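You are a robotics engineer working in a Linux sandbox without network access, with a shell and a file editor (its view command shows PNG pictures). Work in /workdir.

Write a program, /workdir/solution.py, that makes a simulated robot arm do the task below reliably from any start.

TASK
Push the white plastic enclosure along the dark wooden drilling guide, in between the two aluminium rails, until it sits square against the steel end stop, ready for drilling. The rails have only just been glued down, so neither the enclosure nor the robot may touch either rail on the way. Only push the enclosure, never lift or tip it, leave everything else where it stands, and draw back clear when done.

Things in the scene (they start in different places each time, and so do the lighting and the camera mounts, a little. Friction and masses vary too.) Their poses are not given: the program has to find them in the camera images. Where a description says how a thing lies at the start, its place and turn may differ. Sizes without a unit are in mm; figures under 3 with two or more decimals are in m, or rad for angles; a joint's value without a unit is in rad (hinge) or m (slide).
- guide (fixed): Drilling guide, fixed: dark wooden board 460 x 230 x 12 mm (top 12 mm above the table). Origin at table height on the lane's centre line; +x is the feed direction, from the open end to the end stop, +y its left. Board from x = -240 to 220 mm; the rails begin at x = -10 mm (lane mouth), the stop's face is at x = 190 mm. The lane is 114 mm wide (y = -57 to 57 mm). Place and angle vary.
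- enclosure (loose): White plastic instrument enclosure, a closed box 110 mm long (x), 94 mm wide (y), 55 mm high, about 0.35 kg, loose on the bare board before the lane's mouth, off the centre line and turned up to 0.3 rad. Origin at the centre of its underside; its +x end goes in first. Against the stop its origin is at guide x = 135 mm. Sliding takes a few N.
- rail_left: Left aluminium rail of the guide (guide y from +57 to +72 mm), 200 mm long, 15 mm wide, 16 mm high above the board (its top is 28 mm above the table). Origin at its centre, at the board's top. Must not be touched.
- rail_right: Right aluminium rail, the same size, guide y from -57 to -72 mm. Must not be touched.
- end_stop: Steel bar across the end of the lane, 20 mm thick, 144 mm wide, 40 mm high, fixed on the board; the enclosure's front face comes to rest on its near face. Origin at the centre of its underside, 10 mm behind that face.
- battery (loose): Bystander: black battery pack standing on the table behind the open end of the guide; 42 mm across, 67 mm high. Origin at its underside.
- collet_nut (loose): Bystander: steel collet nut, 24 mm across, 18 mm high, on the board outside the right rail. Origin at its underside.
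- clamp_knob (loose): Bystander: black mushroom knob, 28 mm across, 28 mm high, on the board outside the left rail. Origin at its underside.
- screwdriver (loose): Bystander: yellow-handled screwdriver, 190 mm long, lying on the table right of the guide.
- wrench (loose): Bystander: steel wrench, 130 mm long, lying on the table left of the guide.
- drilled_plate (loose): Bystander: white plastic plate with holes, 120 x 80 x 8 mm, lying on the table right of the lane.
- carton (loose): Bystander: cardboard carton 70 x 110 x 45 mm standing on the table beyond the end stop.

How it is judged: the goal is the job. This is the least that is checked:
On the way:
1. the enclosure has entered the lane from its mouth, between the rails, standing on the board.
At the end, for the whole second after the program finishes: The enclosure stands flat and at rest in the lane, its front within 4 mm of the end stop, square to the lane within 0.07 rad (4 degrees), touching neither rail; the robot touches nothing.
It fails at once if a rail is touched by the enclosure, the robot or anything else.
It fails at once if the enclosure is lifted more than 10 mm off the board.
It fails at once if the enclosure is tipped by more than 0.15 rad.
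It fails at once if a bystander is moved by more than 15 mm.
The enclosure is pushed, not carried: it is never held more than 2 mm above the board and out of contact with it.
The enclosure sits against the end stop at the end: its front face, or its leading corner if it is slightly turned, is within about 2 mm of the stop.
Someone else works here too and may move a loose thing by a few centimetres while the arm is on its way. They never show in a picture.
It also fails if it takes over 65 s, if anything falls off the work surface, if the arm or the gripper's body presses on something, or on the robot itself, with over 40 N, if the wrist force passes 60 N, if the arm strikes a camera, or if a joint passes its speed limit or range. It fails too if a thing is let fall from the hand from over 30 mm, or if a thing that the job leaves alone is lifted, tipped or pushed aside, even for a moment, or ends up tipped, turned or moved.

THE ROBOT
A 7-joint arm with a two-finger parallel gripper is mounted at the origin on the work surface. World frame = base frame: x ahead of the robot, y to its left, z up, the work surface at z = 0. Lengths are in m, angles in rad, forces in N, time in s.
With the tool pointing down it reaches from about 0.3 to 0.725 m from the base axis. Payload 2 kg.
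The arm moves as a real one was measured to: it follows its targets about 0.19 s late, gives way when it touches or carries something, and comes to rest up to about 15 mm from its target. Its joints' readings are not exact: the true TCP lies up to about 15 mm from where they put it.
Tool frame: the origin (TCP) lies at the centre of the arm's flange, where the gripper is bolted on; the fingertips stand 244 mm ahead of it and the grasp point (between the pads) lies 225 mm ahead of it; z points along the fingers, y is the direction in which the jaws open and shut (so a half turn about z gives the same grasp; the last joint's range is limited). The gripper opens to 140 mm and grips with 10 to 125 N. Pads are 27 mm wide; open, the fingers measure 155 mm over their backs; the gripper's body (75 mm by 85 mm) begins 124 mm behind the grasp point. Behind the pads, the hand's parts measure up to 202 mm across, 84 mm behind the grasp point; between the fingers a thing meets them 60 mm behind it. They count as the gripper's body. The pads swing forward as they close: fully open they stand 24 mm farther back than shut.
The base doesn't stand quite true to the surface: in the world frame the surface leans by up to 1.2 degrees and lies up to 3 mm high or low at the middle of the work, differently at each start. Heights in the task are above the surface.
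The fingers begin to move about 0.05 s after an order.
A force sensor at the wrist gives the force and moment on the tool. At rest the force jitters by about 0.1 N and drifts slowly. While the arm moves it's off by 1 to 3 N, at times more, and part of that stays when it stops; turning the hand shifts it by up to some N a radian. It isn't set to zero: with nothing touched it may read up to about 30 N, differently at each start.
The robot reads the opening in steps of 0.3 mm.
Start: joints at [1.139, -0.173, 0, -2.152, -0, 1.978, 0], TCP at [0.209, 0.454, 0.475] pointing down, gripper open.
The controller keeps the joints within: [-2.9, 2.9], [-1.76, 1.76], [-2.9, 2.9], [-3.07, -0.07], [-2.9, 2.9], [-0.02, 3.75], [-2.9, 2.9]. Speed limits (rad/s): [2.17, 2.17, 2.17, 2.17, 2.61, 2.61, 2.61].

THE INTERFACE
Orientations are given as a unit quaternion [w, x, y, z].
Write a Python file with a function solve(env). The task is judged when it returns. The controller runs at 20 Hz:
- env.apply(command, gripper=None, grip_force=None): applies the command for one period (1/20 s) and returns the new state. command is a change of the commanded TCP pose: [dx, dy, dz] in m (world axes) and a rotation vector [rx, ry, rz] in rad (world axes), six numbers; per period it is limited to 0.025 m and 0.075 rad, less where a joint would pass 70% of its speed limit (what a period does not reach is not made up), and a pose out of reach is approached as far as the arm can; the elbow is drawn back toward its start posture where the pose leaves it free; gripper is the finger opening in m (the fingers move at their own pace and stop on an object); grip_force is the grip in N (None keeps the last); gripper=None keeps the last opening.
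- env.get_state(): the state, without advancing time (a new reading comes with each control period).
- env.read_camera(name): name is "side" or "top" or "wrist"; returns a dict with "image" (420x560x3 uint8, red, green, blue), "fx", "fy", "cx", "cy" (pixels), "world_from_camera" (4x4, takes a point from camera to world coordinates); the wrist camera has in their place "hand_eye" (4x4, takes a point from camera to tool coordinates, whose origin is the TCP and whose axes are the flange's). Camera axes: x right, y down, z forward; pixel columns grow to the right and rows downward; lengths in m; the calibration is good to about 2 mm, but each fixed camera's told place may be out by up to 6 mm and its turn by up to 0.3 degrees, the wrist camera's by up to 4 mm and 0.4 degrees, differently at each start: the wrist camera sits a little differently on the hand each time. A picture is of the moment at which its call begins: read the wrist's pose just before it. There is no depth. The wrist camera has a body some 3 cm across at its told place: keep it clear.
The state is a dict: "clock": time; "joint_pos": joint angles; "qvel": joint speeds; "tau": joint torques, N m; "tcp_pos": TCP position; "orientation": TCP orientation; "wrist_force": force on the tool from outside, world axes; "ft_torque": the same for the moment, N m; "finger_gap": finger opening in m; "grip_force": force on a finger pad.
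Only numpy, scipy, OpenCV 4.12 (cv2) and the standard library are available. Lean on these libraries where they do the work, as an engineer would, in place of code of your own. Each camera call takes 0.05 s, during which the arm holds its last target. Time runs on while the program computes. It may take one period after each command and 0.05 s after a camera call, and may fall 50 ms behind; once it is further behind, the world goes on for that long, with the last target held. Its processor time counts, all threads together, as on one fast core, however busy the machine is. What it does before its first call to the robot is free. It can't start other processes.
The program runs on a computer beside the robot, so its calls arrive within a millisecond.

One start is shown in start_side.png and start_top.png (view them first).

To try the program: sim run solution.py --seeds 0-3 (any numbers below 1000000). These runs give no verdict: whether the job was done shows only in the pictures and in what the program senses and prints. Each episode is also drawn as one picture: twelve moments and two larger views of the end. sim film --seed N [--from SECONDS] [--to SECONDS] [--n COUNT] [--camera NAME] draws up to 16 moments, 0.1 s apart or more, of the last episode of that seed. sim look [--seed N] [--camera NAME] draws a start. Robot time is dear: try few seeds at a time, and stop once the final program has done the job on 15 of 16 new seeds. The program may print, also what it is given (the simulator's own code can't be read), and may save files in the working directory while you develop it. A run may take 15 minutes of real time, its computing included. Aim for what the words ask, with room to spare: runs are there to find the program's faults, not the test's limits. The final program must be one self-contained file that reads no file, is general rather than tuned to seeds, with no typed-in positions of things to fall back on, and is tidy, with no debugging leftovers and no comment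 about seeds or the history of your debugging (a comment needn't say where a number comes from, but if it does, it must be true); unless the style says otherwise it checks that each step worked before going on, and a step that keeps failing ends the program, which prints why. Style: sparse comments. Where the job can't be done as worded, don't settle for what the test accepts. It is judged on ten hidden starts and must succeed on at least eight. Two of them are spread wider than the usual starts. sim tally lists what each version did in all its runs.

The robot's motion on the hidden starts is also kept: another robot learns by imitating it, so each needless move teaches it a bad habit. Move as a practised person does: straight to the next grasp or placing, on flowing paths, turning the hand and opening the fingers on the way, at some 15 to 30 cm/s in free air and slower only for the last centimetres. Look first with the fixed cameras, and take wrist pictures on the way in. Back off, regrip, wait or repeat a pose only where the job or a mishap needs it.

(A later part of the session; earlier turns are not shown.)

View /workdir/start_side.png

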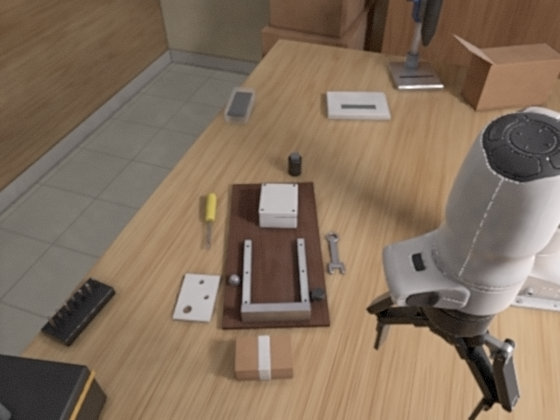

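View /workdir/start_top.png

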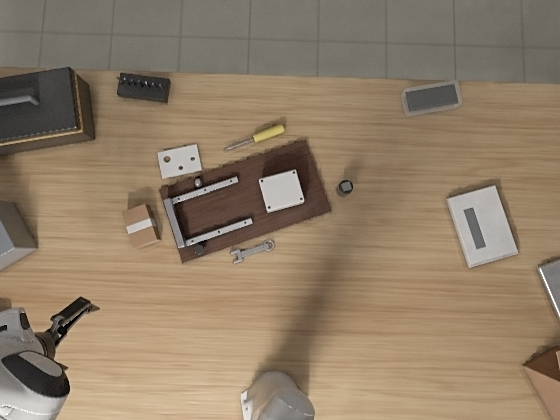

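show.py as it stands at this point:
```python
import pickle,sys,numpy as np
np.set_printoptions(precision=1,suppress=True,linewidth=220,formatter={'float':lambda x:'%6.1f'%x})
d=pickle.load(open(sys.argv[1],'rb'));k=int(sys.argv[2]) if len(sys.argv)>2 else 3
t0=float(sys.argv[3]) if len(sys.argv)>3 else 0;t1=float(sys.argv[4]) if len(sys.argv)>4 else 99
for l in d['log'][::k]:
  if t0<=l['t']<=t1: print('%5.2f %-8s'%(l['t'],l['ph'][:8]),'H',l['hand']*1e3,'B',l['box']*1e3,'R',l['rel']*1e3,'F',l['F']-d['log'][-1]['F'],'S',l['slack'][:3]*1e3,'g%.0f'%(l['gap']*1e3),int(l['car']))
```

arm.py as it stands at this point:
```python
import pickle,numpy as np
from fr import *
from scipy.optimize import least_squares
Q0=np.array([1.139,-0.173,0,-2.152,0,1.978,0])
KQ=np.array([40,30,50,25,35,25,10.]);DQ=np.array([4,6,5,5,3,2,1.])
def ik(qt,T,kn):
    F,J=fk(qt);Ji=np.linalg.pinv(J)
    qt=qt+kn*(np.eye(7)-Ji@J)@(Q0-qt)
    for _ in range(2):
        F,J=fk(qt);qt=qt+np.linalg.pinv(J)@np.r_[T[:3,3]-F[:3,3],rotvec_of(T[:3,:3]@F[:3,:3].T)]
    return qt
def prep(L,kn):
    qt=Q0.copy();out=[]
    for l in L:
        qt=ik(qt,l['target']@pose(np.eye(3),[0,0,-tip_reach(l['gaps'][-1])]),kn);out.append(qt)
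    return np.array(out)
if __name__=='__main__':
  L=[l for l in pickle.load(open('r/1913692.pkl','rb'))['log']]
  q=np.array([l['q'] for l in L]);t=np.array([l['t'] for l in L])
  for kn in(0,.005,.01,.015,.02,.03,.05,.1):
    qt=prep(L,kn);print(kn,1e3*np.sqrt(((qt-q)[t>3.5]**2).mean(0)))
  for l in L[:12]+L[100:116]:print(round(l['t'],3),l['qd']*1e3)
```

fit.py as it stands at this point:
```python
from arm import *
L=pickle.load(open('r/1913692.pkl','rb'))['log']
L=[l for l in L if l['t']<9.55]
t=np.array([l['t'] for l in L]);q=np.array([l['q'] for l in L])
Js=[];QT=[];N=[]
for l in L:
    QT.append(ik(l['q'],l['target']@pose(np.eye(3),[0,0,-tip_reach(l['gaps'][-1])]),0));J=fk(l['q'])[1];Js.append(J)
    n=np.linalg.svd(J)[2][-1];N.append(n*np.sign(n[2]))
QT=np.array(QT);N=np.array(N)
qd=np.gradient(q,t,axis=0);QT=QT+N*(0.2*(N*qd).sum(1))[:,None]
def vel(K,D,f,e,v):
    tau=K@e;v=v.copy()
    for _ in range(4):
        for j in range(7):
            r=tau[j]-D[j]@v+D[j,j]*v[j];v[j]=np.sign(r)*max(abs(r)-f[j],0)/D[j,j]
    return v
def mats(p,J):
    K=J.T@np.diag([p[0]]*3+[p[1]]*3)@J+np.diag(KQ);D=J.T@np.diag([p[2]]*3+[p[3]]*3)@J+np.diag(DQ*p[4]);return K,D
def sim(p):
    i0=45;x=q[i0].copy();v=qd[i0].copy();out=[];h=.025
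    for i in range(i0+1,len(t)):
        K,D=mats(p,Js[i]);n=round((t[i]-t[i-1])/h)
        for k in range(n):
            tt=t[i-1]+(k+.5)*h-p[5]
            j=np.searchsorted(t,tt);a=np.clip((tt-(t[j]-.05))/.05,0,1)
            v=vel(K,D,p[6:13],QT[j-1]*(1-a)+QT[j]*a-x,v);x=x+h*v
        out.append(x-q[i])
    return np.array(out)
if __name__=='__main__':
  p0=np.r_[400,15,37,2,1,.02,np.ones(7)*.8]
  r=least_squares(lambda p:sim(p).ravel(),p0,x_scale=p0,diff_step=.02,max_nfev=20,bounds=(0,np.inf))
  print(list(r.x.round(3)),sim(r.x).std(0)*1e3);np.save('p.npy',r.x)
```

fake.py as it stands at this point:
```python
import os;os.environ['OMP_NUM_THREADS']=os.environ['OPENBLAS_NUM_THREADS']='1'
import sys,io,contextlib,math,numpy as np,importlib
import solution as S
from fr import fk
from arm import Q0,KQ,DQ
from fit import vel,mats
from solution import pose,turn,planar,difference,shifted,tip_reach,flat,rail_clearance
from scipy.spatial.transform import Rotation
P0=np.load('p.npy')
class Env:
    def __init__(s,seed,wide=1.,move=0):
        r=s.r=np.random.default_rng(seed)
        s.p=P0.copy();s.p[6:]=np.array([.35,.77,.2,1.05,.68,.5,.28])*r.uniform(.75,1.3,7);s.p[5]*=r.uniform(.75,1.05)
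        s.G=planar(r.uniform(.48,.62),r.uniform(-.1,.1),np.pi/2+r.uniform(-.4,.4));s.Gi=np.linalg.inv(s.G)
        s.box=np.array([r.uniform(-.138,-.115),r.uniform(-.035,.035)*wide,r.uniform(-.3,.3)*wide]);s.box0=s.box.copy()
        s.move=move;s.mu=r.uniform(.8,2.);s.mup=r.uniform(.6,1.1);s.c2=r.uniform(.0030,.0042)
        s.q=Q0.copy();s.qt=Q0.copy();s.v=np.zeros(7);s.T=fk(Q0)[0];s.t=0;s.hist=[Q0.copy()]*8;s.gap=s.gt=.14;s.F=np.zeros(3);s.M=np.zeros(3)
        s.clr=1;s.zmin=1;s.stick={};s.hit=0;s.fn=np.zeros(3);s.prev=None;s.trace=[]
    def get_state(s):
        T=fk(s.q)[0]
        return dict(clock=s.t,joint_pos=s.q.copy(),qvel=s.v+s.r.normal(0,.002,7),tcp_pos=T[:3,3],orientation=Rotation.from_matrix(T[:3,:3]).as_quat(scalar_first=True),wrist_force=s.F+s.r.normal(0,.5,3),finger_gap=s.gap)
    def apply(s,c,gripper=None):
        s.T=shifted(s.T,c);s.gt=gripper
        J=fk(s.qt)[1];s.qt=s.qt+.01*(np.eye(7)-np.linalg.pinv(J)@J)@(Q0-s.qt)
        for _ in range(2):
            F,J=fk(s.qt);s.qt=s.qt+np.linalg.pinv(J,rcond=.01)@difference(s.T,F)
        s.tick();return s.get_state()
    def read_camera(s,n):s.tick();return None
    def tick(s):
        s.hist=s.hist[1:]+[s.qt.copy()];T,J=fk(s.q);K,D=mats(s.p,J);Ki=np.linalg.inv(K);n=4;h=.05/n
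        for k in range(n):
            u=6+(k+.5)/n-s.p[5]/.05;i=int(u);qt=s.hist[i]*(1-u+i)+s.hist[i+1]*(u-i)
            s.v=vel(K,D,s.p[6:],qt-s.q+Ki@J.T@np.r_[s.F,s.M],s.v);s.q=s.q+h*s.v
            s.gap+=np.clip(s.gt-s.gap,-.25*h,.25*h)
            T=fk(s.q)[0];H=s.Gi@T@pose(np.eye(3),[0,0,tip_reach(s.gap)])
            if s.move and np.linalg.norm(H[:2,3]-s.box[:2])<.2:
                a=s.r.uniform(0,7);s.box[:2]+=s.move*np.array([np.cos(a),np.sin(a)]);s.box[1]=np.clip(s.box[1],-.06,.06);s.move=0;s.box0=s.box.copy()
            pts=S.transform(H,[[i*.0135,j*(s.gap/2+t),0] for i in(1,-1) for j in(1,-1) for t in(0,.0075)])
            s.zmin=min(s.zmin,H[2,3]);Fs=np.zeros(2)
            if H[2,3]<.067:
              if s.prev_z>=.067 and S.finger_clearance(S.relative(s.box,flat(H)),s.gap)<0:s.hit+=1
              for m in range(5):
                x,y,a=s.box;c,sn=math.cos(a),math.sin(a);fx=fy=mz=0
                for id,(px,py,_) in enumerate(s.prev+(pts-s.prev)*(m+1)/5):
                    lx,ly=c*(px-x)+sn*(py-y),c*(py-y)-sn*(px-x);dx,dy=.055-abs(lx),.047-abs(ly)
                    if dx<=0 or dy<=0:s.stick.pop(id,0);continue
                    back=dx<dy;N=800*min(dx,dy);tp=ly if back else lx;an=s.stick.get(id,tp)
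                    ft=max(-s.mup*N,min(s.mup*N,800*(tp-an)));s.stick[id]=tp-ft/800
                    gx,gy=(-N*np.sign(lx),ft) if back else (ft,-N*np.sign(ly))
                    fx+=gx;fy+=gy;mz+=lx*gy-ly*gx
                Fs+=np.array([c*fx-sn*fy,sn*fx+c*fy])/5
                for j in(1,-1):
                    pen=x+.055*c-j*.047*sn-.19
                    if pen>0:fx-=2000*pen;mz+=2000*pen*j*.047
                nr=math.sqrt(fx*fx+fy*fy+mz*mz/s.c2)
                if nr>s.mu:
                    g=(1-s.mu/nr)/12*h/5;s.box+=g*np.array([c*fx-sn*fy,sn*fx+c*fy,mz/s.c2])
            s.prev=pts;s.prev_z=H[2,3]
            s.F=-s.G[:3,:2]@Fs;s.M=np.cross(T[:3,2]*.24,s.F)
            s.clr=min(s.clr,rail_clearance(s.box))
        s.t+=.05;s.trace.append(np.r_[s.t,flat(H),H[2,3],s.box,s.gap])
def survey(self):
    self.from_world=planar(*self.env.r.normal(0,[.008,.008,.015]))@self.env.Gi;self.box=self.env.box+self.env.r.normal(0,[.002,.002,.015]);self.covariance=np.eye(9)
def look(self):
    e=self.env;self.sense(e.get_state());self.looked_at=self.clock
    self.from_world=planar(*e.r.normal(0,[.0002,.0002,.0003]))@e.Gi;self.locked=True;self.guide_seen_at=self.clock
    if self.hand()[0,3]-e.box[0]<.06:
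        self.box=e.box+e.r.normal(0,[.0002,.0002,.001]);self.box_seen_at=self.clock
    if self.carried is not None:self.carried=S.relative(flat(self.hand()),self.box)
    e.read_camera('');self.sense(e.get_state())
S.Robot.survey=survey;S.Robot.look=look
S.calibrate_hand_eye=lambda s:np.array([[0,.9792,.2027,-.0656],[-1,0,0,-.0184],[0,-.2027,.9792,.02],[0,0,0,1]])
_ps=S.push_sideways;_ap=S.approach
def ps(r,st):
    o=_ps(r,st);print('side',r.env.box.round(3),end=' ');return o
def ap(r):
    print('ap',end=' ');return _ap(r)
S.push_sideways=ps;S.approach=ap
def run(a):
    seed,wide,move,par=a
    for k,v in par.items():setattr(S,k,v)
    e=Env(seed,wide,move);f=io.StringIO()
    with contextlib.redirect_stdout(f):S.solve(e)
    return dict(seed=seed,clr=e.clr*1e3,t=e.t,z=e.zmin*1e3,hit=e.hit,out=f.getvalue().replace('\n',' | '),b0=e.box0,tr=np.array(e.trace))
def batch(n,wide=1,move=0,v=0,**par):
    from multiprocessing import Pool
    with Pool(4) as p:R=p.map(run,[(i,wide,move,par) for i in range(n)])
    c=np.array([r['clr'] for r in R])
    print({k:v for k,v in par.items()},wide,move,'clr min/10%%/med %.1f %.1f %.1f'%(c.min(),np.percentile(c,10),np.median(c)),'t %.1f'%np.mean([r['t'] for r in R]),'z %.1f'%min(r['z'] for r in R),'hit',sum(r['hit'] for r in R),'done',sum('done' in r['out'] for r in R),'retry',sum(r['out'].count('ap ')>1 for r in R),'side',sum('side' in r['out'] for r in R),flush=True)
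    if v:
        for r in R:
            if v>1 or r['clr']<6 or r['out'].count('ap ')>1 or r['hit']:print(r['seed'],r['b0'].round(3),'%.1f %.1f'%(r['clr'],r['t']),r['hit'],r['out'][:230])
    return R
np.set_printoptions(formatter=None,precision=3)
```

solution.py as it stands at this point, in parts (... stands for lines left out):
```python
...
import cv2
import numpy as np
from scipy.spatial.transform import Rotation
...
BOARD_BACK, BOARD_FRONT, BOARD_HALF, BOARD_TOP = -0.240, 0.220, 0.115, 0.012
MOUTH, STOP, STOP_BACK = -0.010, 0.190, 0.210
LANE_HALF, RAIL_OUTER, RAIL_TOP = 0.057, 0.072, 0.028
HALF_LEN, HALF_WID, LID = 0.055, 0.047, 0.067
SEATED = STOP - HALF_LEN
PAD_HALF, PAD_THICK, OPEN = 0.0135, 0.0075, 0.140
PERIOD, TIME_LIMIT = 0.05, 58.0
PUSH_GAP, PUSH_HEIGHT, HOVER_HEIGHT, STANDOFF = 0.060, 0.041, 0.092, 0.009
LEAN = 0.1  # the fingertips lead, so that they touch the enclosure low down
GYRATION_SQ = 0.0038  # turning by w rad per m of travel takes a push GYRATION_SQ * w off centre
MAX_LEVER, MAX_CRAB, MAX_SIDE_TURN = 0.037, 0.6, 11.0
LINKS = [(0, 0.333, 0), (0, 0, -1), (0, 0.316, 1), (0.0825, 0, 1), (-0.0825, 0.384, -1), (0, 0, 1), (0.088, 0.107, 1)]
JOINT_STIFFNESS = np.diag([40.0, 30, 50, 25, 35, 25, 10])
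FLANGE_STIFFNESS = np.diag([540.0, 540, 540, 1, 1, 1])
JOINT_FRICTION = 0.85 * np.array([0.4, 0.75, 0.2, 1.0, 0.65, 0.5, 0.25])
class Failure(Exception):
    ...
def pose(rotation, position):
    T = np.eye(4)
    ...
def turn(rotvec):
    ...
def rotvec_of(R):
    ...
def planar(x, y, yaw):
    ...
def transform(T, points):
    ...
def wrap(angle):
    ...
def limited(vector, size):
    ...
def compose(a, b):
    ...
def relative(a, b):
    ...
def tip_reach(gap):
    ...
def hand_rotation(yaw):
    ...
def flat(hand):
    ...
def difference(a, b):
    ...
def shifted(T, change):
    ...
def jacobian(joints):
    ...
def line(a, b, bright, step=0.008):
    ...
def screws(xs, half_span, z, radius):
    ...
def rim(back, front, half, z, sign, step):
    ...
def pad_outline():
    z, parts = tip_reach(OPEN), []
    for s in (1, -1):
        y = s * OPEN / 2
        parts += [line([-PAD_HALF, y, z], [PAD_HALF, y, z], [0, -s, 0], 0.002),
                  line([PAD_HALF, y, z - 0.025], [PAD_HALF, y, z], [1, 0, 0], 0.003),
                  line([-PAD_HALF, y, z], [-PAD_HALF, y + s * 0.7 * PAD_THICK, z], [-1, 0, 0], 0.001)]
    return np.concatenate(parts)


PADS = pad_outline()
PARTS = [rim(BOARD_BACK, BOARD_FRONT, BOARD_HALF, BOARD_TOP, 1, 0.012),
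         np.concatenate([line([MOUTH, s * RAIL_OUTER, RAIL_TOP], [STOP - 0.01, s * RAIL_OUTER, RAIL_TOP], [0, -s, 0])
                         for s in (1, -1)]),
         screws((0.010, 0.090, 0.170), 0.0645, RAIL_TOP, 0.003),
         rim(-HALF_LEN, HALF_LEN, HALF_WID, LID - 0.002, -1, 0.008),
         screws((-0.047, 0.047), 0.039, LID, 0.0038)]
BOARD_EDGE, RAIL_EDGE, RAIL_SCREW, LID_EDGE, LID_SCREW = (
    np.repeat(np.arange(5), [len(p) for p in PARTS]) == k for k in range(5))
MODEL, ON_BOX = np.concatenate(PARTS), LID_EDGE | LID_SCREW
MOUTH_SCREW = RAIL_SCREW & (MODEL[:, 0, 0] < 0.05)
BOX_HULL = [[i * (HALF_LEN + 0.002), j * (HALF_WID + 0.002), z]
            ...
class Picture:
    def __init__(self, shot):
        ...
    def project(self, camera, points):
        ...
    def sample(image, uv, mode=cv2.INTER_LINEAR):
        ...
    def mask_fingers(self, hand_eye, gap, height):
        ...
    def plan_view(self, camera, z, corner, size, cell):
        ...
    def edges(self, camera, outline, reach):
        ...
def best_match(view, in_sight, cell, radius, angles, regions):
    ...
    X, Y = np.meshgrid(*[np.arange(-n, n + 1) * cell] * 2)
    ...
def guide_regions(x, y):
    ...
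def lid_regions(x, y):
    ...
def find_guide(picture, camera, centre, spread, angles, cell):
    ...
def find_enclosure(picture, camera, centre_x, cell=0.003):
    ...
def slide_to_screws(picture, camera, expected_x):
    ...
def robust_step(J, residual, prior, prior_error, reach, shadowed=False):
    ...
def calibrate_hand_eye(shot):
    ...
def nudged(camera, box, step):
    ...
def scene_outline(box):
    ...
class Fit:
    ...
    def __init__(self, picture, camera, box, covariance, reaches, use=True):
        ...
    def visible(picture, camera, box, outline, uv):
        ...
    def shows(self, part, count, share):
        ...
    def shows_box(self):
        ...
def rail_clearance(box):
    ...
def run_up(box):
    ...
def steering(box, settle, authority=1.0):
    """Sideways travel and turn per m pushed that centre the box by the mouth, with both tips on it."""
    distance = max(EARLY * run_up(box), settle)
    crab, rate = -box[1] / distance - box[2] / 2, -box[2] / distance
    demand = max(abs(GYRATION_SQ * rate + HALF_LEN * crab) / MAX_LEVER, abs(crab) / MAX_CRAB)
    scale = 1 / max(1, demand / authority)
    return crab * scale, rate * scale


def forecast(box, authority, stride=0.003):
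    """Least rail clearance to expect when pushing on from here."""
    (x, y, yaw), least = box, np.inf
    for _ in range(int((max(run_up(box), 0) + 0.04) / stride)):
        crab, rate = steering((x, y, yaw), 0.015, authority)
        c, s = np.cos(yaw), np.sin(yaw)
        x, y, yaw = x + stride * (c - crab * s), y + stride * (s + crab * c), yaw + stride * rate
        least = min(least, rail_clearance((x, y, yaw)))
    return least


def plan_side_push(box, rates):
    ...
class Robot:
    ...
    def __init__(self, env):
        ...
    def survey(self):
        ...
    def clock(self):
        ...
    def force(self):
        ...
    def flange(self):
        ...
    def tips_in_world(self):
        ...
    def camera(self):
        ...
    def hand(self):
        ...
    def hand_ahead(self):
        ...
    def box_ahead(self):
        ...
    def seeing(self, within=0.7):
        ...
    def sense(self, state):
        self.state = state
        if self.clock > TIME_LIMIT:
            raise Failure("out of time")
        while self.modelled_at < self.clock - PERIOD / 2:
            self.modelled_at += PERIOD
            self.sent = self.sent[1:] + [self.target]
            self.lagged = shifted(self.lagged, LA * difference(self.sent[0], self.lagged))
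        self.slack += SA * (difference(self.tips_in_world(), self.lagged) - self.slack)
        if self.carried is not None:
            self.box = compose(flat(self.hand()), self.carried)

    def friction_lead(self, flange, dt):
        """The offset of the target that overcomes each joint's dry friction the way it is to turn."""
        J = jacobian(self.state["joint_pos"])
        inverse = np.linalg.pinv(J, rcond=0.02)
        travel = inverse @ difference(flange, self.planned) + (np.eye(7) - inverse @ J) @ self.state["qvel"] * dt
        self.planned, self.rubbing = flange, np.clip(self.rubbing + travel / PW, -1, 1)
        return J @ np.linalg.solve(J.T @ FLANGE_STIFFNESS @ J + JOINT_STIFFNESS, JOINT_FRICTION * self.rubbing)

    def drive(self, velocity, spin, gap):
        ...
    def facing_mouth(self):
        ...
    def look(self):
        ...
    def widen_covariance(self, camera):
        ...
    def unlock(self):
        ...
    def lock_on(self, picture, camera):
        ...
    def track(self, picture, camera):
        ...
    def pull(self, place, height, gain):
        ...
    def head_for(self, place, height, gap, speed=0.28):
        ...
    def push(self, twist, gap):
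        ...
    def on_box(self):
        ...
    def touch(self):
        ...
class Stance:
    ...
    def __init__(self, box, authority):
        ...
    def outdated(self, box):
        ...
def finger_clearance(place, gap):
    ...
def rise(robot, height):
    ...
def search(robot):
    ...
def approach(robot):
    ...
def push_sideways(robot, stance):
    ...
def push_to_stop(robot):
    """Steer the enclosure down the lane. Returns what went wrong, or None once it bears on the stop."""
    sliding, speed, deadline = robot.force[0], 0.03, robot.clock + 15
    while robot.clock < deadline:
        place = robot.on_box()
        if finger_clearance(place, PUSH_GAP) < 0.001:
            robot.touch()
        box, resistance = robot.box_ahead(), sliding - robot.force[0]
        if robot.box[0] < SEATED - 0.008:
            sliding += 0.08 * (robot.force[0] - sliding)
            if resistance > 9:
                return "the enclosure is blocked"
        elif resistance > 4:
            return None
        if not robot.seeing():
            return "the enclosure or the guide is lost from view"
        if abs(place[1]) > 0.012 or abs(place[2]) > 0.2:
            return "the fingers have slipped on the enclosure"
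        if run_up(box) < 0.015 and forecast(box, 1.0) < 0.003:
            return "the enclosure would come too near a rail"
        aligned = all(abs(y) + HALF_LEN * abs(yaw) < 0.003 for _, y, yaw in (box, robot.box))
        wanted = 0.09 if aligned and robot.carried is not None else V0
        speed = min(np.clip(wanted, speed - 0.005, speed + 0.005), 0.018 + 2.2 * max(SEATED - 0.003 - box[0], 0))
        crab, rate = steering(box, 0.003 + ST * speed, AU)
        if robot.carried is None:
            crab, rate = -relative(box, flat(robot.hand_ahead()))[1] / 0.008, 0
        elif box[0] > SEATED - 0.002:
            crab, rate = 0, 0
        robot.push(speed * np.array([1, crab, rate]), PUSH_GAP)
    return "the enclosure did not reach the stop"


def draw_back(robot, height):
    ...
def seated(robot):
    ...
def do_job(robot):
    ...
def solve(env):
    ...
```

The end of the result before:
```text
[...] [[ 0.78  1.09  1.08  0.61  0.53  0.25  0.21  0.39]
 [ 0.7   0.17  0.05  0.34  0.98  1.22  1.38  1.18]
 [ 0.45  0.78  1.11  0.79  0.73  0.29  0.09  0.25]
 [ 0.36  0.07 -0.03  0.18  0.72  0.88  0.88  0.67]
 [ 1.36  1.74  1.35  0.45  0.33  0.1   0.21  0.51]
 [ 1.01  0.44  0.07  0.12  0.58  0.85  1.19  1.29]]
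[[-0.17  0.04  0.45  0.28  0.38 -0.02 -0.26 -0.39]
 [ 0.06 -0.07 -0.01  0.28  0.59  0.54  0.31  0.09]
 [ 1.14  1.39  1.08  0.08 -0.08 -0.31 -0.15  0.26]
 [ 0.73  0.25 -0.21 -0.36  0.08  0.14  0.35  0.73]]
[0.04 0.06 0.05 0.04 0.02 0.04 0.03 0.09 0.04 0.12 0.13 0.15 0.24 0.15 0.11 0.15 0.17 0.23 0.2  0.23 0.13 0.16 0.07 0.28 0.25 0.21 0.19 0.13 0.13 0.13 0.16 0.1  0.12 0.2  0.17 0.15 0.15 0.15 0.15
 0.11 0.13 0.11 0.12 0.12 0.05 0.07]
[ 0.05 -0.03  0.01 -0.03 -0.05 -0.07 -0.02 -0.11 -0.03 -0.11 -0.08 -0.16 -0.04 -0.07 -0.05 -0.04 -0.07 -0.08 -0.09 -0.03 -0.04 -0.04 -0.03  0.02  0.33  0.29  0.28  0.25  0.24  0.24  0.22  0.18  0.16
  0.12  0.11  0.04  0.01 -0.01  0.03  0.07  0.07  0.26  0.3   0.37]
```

```bash
cd /workdir; python3 - <<'E'
import re
s=open('solution.py').read()
def rep(a,b):
    global s
    assert s.count(a)==1,(s.count(a),a)
    s=s.replace(a,b)
s=re.sub(r'LA,SA,PW.*\n\n\nV0=.*\n','\n',s)
rep("LA * diff","0.34 * diff");rep("SA * (diff","0.5 * (diff");rep("travel / PW","travel / 0.002");rep("EARLY * run","0.7 * run");rep("ST * speed, AU)","0.4 * speed)");rep("else V0","else 0.035")
rep("0.0645, RAIL_TOP, 0.003)","0.0645, RAIL_TOP + 0.001, 0.0033)");rep("0.039, LID, 0.0038","0.039, LID + 0.0004, 0.0039")
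rep("steering((x, y, yaw), 0.015, authority)","steering((x, y, yaw), 0.017, authority)")
open('solution.py','w').write(s)
E
sed -n 10,36p solution.py; python3 -c "
from fake import *
batch(48,1.4,.03,1)"; rm r/*; cat solution.py hook.py > dev.py; sim run dev.py --seeds 3-8,10,11 | cut -c1-400 | grep -v drawn
```

```text

cv2.setNumThreads(1)

BOARD_BACK, BOARD_FRONT, BOARD_HALF, BOARD_TOP = -0.240, 0.220, 0.115, 0.012
MOUTH, STOP, STOP_BACK = -0.010, 0.190, 0.210
LANE_HALF, RAIL_OUTER, RAIL_TOP = 0.057, 0.072, 0.028
HALF_LEN, HALF_WID, LID = 0.055, 0.047, 0.067
SEATED = STOP - HALF_LEN
PAD_HALF, PAD_THICK, OPEN = 0.0135, 0.0075, 0.140

PERIOD, TIME_LIMIT = 0.05, 58.0
PUSH_GAP, PUSH_HEIGHT, HOVER_HEIGHT, STANDOFF = 0.060, 0.041, 0.092, 0.009
LEAN = 0.1  # the fingertips lead, so that they touch the enclosure low down
GYRATION_SQ = 0.0038  # turning by w rad per m of travel takes a push GYRATION_SQ * w off centre
MAX_LEVER, MAX_CRAB, MAX_SIDE_TURN = 0.037, 0.6, 11.0

LINKS = [(0, 0.333, 0), (0, 0, -1), (0, 0.316, 1), (0.0825, 0, 1), (-0.0825, 0.384, -1), (0, 0, 1), (0.088, 0.107, 1)]
JOINT_STIFFNESS = np.diag([40.0, 30, 50, 25, 35, 25, 10])
FLANGE_STIFFNESS = np.diag([540.0, 540, 540, 1, 1, 1])
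JOINT_FRICTION = 0.85 * np.array([0.4, 0.75, 0.2, 1.0, 0.65, 0.5, 0.25])



class Failure(Exception):
    pass


seed 3: ran (14.25 s, 0.4 s of it while the program computed)
  peaks (forces smoothed over 0.04 s; joint_speed as a share of its limit): {'wrist_N': 6.54, 'joint_speed': 0.33}
  printed:
    done: 0.1 mm from the stop, 0.000 rad off square, 8.6 mm from the nearer rail
    r/1971370.pkl minclr 8.1 nofit [] cpu 0.023
    approach 0.1 [-0.133 -0.004 -0.208]; push_to_stop 5.1 [-0.133 -0.005 -0.201]; draw_back 11.1 [0.135 0.001 0.001]
seed 4: ran (14.42 s, 0.42 s of it while the program computed)
  peaks (forces smoothed over 0.04 s; joint_speed as a share of its limit): {'wrist_N': 6.8, 'joint_speed': 0.33}
  printed:
    done: 0.2 mm from the stop, 0.001 rad off square, 9.1 mm from the nearer rail
    r/1971446.pkl minclr 5.1 nofit [] cpu 0.024
    approach 0.1 [-0.123 -0.009 -0.194]; push_to_stop 4.8 [-0.123 -0.008 -0.195]; draw_back 11.2 [ 0.135 -0.001  0.001]
seed 5: ran (15.13 s, 0.38 s of it while the program computed)
  peaks (forces smoothed over 0.04 s; joint_speed as a share of its limit): {'wrist_N': 6.33, 'joint_speed': 0.35}
  printed:
    done: -0.1 mm from the stop, 0.001 rad off square, 9.7 mm from the nearer rail
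    r/1971568.pkl minclr 8.4 nofit [] cpu 0.020
    approach 0.1 [-0.134 -0.008 -0.274]; push_sideways 3.6 [-0.134 -0.008 -0.272]; push_to_stop 6.7 [-0.131  0.01  -0.113]; draw_back 12.1 [ 0.135 -0.     0.001]
seed 6: ran (12.5 s, 0.3 s of it while the program computed)
  peaks (forces smoothed over 0.04 s; joint_speed as a share of its limit): {'wrist_N': 6.52, 'joint_speed': 0.33}
  printed:
    done: 0.3 mm from the stop, 0.001 rad off square, 9.5 mm from the nearer rail
    r/1971114.pkl minclr 5.5 nofit [] cpu 0.023
    approach 0.1 [-0.115  0.009 -0.101]; push_to_stop 4.2 [-0.116  0.009 -0.101]; draw_back 9.5 [ 0.135 -0.    -0.002]
seed 7: ran (14.79 s, 0.44 s of it while the program computed)
  peaks (forces smoothed over 0.04 s; joint_speed as a share of its limit): {'wrist_N': 5.62, 'joint_speed': 0.32}
  printed:
    done: 0.2 mm from the stop, 0.000 rad off square, 9.2 mm from the nearer rail
    r/1973963.pkl minclr 5.2 nofit [] cpu 0.020
    approach 0.1 [-0.13   0.027  0.189]; push_sideways 3.7 [-0.129  0.026  0.192]; push_to_stop 6.4 [-0.126  0.     0.039]; draw_back 11.6 [ 0.135 -0.001 -0.   ]
seed 8: ran (13.31 s, 0.31 s of it while the program computed)
  peaks (forces smoothed over 0.04 s; joint_speed as a share of its limit): {'wrist_N': 5.24, 'joint_speed': 0.39}
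  printed:
    done: 0.1 mm from the stop, 0.001 rad off square, 8.0 mm from the nearer rail
    r/1975067.pkl minclr 7.9 nofit [] cpu 0.015
    approach 0.1 [-0.118 -0.008 -0.08 ]; push_to_stop 5.0 [-0.117 -0.008 -0.074]; draw_back 10.3 [0.135 0.002 0.   ]
seed 10: ran (13.77 s, 0.33 s of it while the program computed)
  peaks (forces smoothed over 0.04 s; joint_speed as a share of its limit): {'wrist_N': 5.43, 'joint_speed': 0.33}
  printed:
    done: 0.2 mm from the stop, 0.001 rad off square, 9.1 mm from the nearer rail
    r/1974125.pkl minclr 5.4 nofit [] cpu 0.020
    approach 0.1 [-0.125 -0.026  0.204]; push_to_stop 4.7 [-0.124 -0.026  0.198]; draw_back 10.8 [ 0.135 -0.001  0.001]
seed 11: ran (13.51 s, 0.36 s of it while the program computed)
  peaks (forces smoothed over 0.04 s; joint_speed as a share of its limit): {'wrist_N': 6.74, 'joint_speed': 0.41}
  printed:
    done: 0.2 mm from the stop, 0.001 rad off square, 9.3 mm from the nearer rail
    r/1975450.pkl minclr 8.2 nofit [2.2, 2.5] cpu 0.021
    approach 0.1 [-0.131  0.031 -0.224]; push_to_stop 4.4 [-0.132  0.029 -0.215]; draw_back 10.3 [ 0.135 -0.001  0.002]
8 run
multiprocessing.pool.RemoteTraceback: 
"""
Traceback (most recent call last):
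  File "/workdir/fake.py", line 83, in run
    with contextlib.redirect_stdout(f):S.solve(e)
                                       ~~~~~~~^^^
  File "/workdir/solution.py", line 753, in solve
    do_job(Robot(env))
    ~~~~~~^^^^^^^^^^^^
  File "/workdir/solution.py", line 736, in do_job
    stance = approach(robot)
  File "/workdir/fake.py", line 77, in ap
    print('ap',end=' ');return _ap(r)
                               ~~~^^^
  File "/workdir/solution.py", line 630, in approach
    if not robot.locked:
           ^^^^^^^^^^^^
AttributeError: 'Robot' object has no attribute 'locked'
"""

The above exception was the direct cause of the following exception:

Traceback (most recent call last):
  File "<string>", line 3, in <module>
    batch(48,1.4,.03,1)
    ~~~~~^^^^^^^^^^^^^^
  File "/workdir/fake.py", line 87, in batch
    with Pool(4) as p:R=p.map(run,[(i,wide,move,par) for i in range(n)])
                        ~~~~~^^^^^^^^^^^^^^^^^^^^^^^^^^^^^^^^^^^^^^^^^^^
AttributeError: 'Robot' object has no attribute 'locked'
```

```bash
cd /workdir; wc -l solution.py; sed -i 's/;self.covariance=np.eye(9)/;self.unlock()/' fake.py; cat > plot.py <<'E'
import pickle,sys,numpy as np,cv2
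ims=[]
for f in sys.argv[1:]:
    L=pickle.load(open(f,'rb'))['log'];im=np.full((330,900,3),255,'u1')
    t0=2.8;X=lambda t:(t-t0)*90
    for y in range(-30,31,10):cv2.line(im,(0,165-5*y),(900,165-5*y),(200,)*3 if y else (0,0,0))
    t=np.array([l['t'] for l in L])
    for v,c in(([l['box'][1]*1e3 for l in L],(255,0,0)),([l['box'][2]*100 for l in L],(0,160,0)),([l['ahead'][1]*1e3-l['hand'][1]*1e3+l['box'][1]*1e3 for l in L],(255,200,100)),([l['rel'][1]*1e3 for l in L],(200,0,200)),([l['hand'][3]*1e3-61 for l in L],(0,0,255)),([l['slack'][0]*1e3 for l in L],(0,160,255)),([l['box'][0]*200 for l in L],(120,120,120))):
        cv2.polylines(im,[np.c_[X(t),165-5*np.clip(v,-40,40)].astype('i4')],False,c,1,cv2.LINE_AA)
    for l in L:
        if l['clr']<1:x=int(X(l['t']));cv2.line(im,(x,0),(x,330),(0,0,0));break
    cv2.putText(im,f,(600,20),0,.6,(0,0,0));ims.append(im)
if len(ims)%2:ims.append(ims[0]*0)
cv2.imwrite('z.png',np.vstack([np.hstack(ims[i:i+2]) for i in range(0,len(ims),2)]))
E
python3 plot.py r/1971446.pkl r/1971114.pkl r/1973963.pkl r/1974125.pkl r/1971370.pkl r/1975067.pkl r/1971568.pkl r/1975450.pkl; python3 show.py r/1971114.pkl 2 4 7.5
```

View /workdir/z.png

```text
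755 solution.py
 4.05 approach H [-192.9   19.0 -101.6   47.8] B [-115.6    9.5 -101.3] R [ -77.9    1.7   -0.3] F [   1.2   -0.2   -0.8] S [  -0.9    0.6   -1.8] g60 0
 4.15 approach H [-193.1   19.5 -101.4   42.6] B [-115.6    9.5 -101.3] R [ -78.2    2.2   -0.1] F [   1.5   -0.9   -1.5] S [  -1.4    0.6   -3.1] g60 0
 4.30 push_to_ H [-192.8   19.3 -104.4   40.8] B [-115.6    9.4 -101.2] R [ -77.8    2.0   -3.3] F [   1.7   -0.0   -0.2] S [  -2.0    0.6   -3.6] g60 0
 4.45 push_to_ H [-191.1   18.0 -112.3   41.0] B [-115.6    9.5 -101.9] R [ -76.0    0.8  -10.4] F [   1.5   -0.4   -0.7] S [  -2.0   -0.7   -2.9] g60 0
 4.55 push_to_ H [-188.0   16.8 -113.4   41.2] B [-115.6    9.5 -101.9] R [ -72.8   -0.1  -11.5] F [   1.0    0.3   -0.4] S [  -1.6   -0.8   -2.7] g60 0
 4.70 push_to_ H [-182.2   15.2 -110.6   41.2] B [-113.7    9.1 -100.6] R [ -68.8   -0.8  -10.0] F [   1.0    0.1   -0.3] S [  -0.8   -0.5   -2.5] g60 1
 4.85 push_to_ H [-177.6   13.7  -96.0   41.3] B [-109.9    8.3  -93.7] R [ -67.9   -0.9   -2.2] F [   0.7   -0.1   -1.4] S [  -0.7   -0.5   -2.3] g60 1
 4.95 push_to_ H [-174.0   11.9  -83.4   41.3] B [-106.2    7.3  -81.2] R [ -67.9   -0.9   -2.2] F [   0.4    0.3   -0.6] S [  -0.7   -0.2   -2.2] g60 1
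 5.10 push_to_ H [-168.9    8.6  -63.5   41.3] B [-101.0    5.5  -60.2] R [ -67.9   -0.9   -3.2] F [  -0.1   -0.9   -0.9] S [  -0.4   -0.2   -2.0] g60 1
 5.25 push_to_ H [-164.0    5.8  -46.8   41.3] B [ -96.1    3.8  -43.5] R [ -67.9   -0.9   -3.3] F [  -0.0    0.3   -1.1] S [   0.0   -0.1   -1.9] g60 1
 5.35 push_to_ H [-160.6    4.1  -39.1   41.3] B [ -92.7    2.6  -35.8] R [ -67.9   -0.9   -3.3] F [   0.4   -0.3   -0.6] S [   0.3   -0.0   -1.8] g60 1
 5.50 push_to_ H [-156.1    2.3  -31.9   41.2] B [ -88.2    1.3  -28.6] R [ -67.9   -1.0   -3.2] F [   0.2   -0.6    0.7] S [   0.5   -0.8   -1.7] g60 1
 5.65 push_to_ H [-151.7    1.1  -27.1   41.1] B [ -83.7    0.4  -23.8] R [ -67.9   -0.9   -3.3] F [   0.2   -0.7    0.1] S [   0.7   -1.6   -1.6] g60 1
 5.75 push_to_ H [-147.8    0.6  -23.9   41.2] B [ -79.9    0.2  -20.5] R [ -67.9   -0.9   -3.3] F [   0.2    0.4    0.6] S [   0.7   -1.7   -1.5] g60 1
 5.90 push_to_ H [-140.7    0.0  -18.6   41.1] B [ -72.8   -0.1  -15.6] R [ -67.9   -0.9   -3.0] F [   0.3   -0.8    0.9] S [   0.7   -2.3   -1.4] g60 1
 6.05 push_to_ H [-132.3   -0.6  -14.5   41.0] B [ -64.5   -0.4  -11.5] R [ -67.8   -0.9   -3.0] F [  -0.3   -0.3    1.2] S [   1.0   -2.5   -1.2] g60 1
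 6.15 push_to_ H [-125.7   -1.2  -12.1   41.1] B [ -57.9   -0.9   -9.0] R [ -67.8   -0.9   -3.0] F [   0.1   -0.3    0.6] S [   1.4   -2.5   -1.1] g60 1
 6.30 push_to_ H [-115.0   -2.1   -9.1   41.1] B [ -47.2   -1.6   -6.7] R [ -67.8   -0.9   -2.4] F [   0.1   -0.4    0.5] S [   2.0   -3.8   -0.9] g60 1
 6.45 push_to_ H [-102.5   -2.8   -6.8   41.0] B [ -34.7   -2.2   -4.7] R [ -67.8   -0.9   -2.1] F [  -1.0   -0.0    0.6] S [   3.0   -3.9   -0.6] g60 1
 6.55 push_to_ H [ -93.1   -3.1   -5.4   41.2] B [ -25.3   -2.4   -3.3] R [ -67.8   -0.9   -2.1] F [  -1.1   -0.2    1.2] S [   3.5   -3.3   -0.4] g60 1
 6.70 push_to_ H [ -79.4   -3.0   -4.5   41.1] B [ -11.5   -2.3   -2.7] R [ -67.8   -0.9   -1.8] F [   0.7   -0.6    0.2] S [   4.1   -3.4   -0.1] g60 1
 6.85 push_to_ H [ -66.1   -2.3   -3.7   40.7] B [   1.7   -1.6   -1.9] R [ -67.8   -0.9   -1.8] F [  -0.0   -0.7    1.5] S [   4.2   -3.0   -0.0] g60 1
 6.95 push_to_ H [ -57.0   -1.9   -3.0   40.7] B [  10.9   -1.1   -1.2] R [ -67.8   -0.9   -1.8] F [   0.3   -0.6    1.9] S [   4.1   -2.5   -0.0] g60 1
 7.10 push_to_ H [ -43.7   -1.1   -2.7   40.4] B [  24.1   -0.3   -0.9] R [ -67.9   -0.8   -1.8] F [   0.6    0.0    1.2] S [   3.9   -3.1    0.0] g60 1
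 7.25 push_to_ H [ -30.6    0.0   -2.1   40.4] B [  37.3    0.8   -0.3] R [ -67.9   -0.8   -1.8] F [  -0.1   -0.5   -0.9] S [   3.3   -2.8    0.3] g60 1
 7.35 push_to_ H [ -21.4    1.1   -1.4   40.7] B [  46.5    1.9    0.3] R [ -67.9   -0.8   -1.8] F [   0.3   -0.2    0.4] S [   2.5   -2.2    0.5] g60 1
 7.50 push_to_ H [  -8.1    2.8   -1.5   40.6] B [  59.8    3.7    0.4] R [ -67.9   -0.8   -1.9] F [  -0.3   -0.6   -0.9] S [   0.7   -2.6    0.7] g60 1
```

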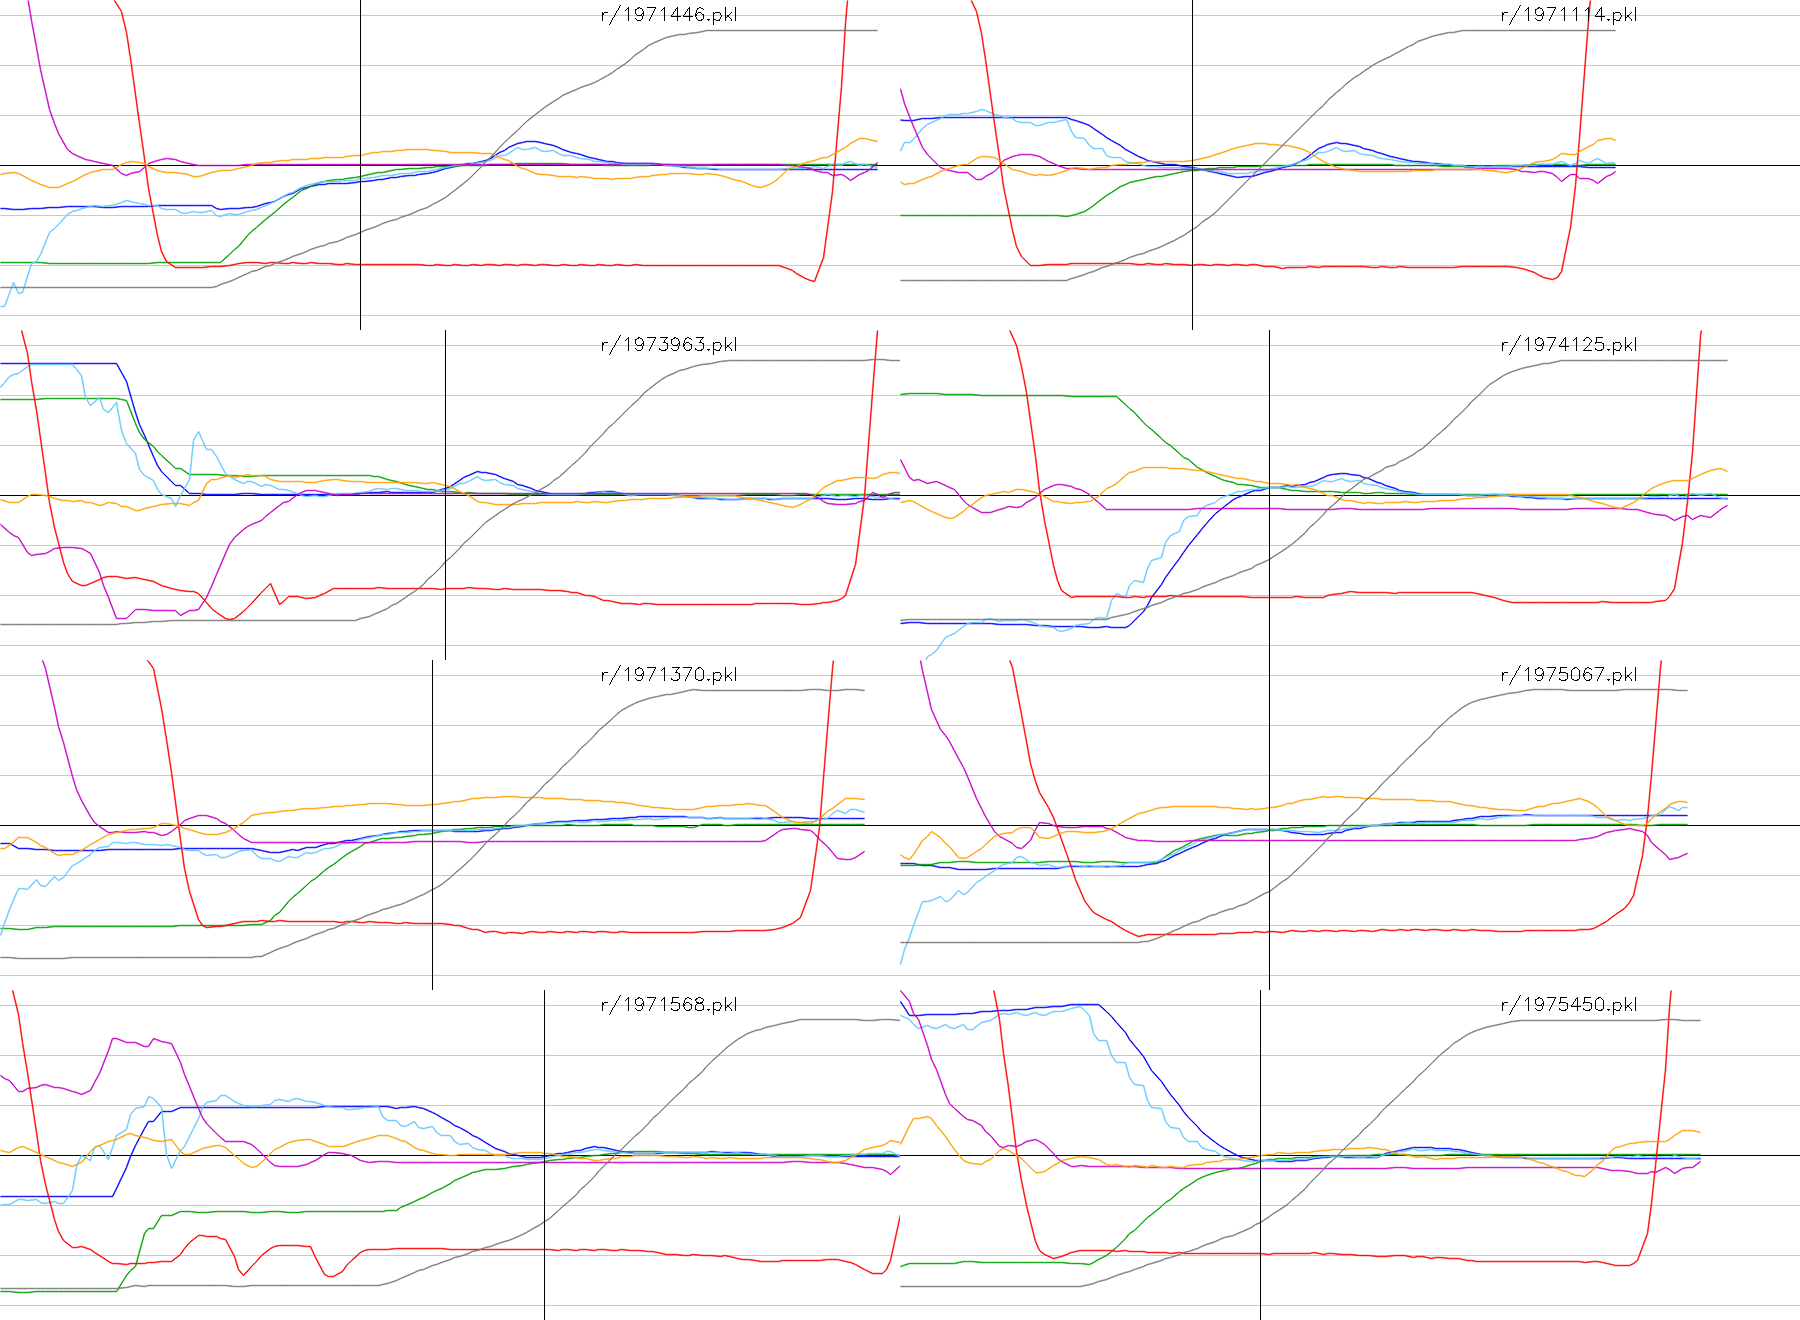

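```bash
cd /workdir; cat > fit2.py <<'E'
import os;os.environ['OMP_NUM_THREADS']=os.environ['OPENBLAS_NUM_THREADS']='1'
from arm import *
from fit import vel
import solution as S,glob
def load(f):
    L=pickle.load(open(f,'rb'))['log'];r=S.Robot.__new__(S.Robot);r.rubbing=np.zeros(7);r.planned=L[0]['flange'];C=L[0]['flange'];QT=[];Js=[];N=[];RB=[]
    t=np.array([l['t'] for l in L]);q=np.array([l['q'] for l in L])
    for i,l in enumerate(L):
        p=L[max(i-1,0)];r.state=dict(joint_pos=p['q'],qvel=p['qd']);fl=l['target']@pose(np.eye(3),[0,0,-tip_reach(l['gaps'][-1])])
        C=shifted(fl,r.friction_lead(fl,max(.05,p['t']-L[max(i-2,0)]['t'])*0+.0667));RB.append(r.rubbing)
        QT.append(ik(l['q'],C,0));J=fk(l['q'])[1];Js.append(J);n=np.linalg.svd(J)[2][-1];N.append(n*np.sign(n[2]))
    # a log entry written after a picture is one period later than its command
    gap=np.diff(t,prepend=0)>.075;tc=t-.05*gap
    N=np.array(N);qd=np.gradient(q,t,axis=0)
    i0=next(i for i,l in enumerate(L) if l['hand'][3]<.1);i1=next(i for i,l in enumerate(L) if l['box'][0]>.13)
    return dict(t=t,tc=tc,q=q,qd=qd,QT=np.array(QT),N=N,Js=Js,i0=i0,i1=i1,RB=np.array(RB),L=L)
def mats(p,J):
    return J.T@np.diag([p[0]]*3+[p[1]]*3)@J+np.diag(KQ),J.T@np.diag([p[2]]*3+[0]*3)@J+np.diag(p[11:18])
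def sim(p,d):
    t,q,tc=d['t'],d['q'],d['tc'];QT=d['QT']+d['N']*(p[18]*(d['N']*d['qd']).sum(1))[:,None]
    x=q[d['i0']].copy();v=d['qd'][d['i0']].copy();out=[];h=.05
    for i in range(d['i0']+1,d['i1']):
        J=d['Js'][i];K,D=mats(p,J);w=np.zeros(6)
        if d['L'][i]['car'] and d['L'][i]['ph']=='push_to_stop':
            F=-p[19]*d['L'][i]['W'][0,:3];w=np.r_[F,np.cross([0,0,-.24],F)]
        ex=np.linalg.solve(K,J.T@w)
        for k in range(round((t[i]-t[i-1])/h)):
            tt=t[i-1]+(k+.5)*h-p[3];j=np.searchsorted(tc,tt);a=np.clip((tt-(tc[j]-.05))/.05,0,1)
            v=vel(K,D,p[4:11],QT[j-1]*(1-a)+QT[j]*a-x+ex,v);x=x+h*v
        out.append(x-q[i])
    return np.array(out)
def one(f):
    d=load(f);p0=np.r_[540,2,45,.11,.4,.75,.2,1,.65,.5,.25,DQ*.66,.2,1]
    r=least_squares(lambda p:np.r_[sim(p,d).ravel(),(p/p0-1)*.01],p0,x_scale=p0,diff_step=.02,max_nfev=12,bounds=(0,np.inf))
    return f,r.x,sim(r.x,d).std(0)*1e3
if __name__=='__main__':
    np.set_printoptions(formatter=None,precision=2,linewidth=220)
    d=load('r/1971114.pkl')
    for i in range(len(d['t'])):
        if 6<d['t'][i]<8.5 and i%2:print('%.2f %5.1f'%(d['t'][i],d['L'][i]['box'][1]*1e3),(d['qd'][i]*1e3).round(),d['RB'][i].round(1))
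    from multiprocessing import Pool
    R=Pool(4).map(one,sorted(glob.glob('r/*.pkl')))
    for r in R:print(*r)
    print(np.median([r[1] for r in R],0));np.save('p2.npy',[r[1] for r in R])
E
time python3 fit2.py
```

```text
Traceback (most recent call last):
  File "/workdir/fit2.py", line 3, in <module>
    from fit import vel
  File "/workdir/fit.py", line 2, in <module>
    L=pickle.load(open('r/1913692.pkl','rb'))['log']
                  ~~~~^^^^^^^^^^^^^^^^^^^^^^
FileNotFoundError: [Errno 2] No such file or directory: 'r/1913692.pkl'

real	0m0.383s
user	0m0.341s
sys	0m0.033s
```

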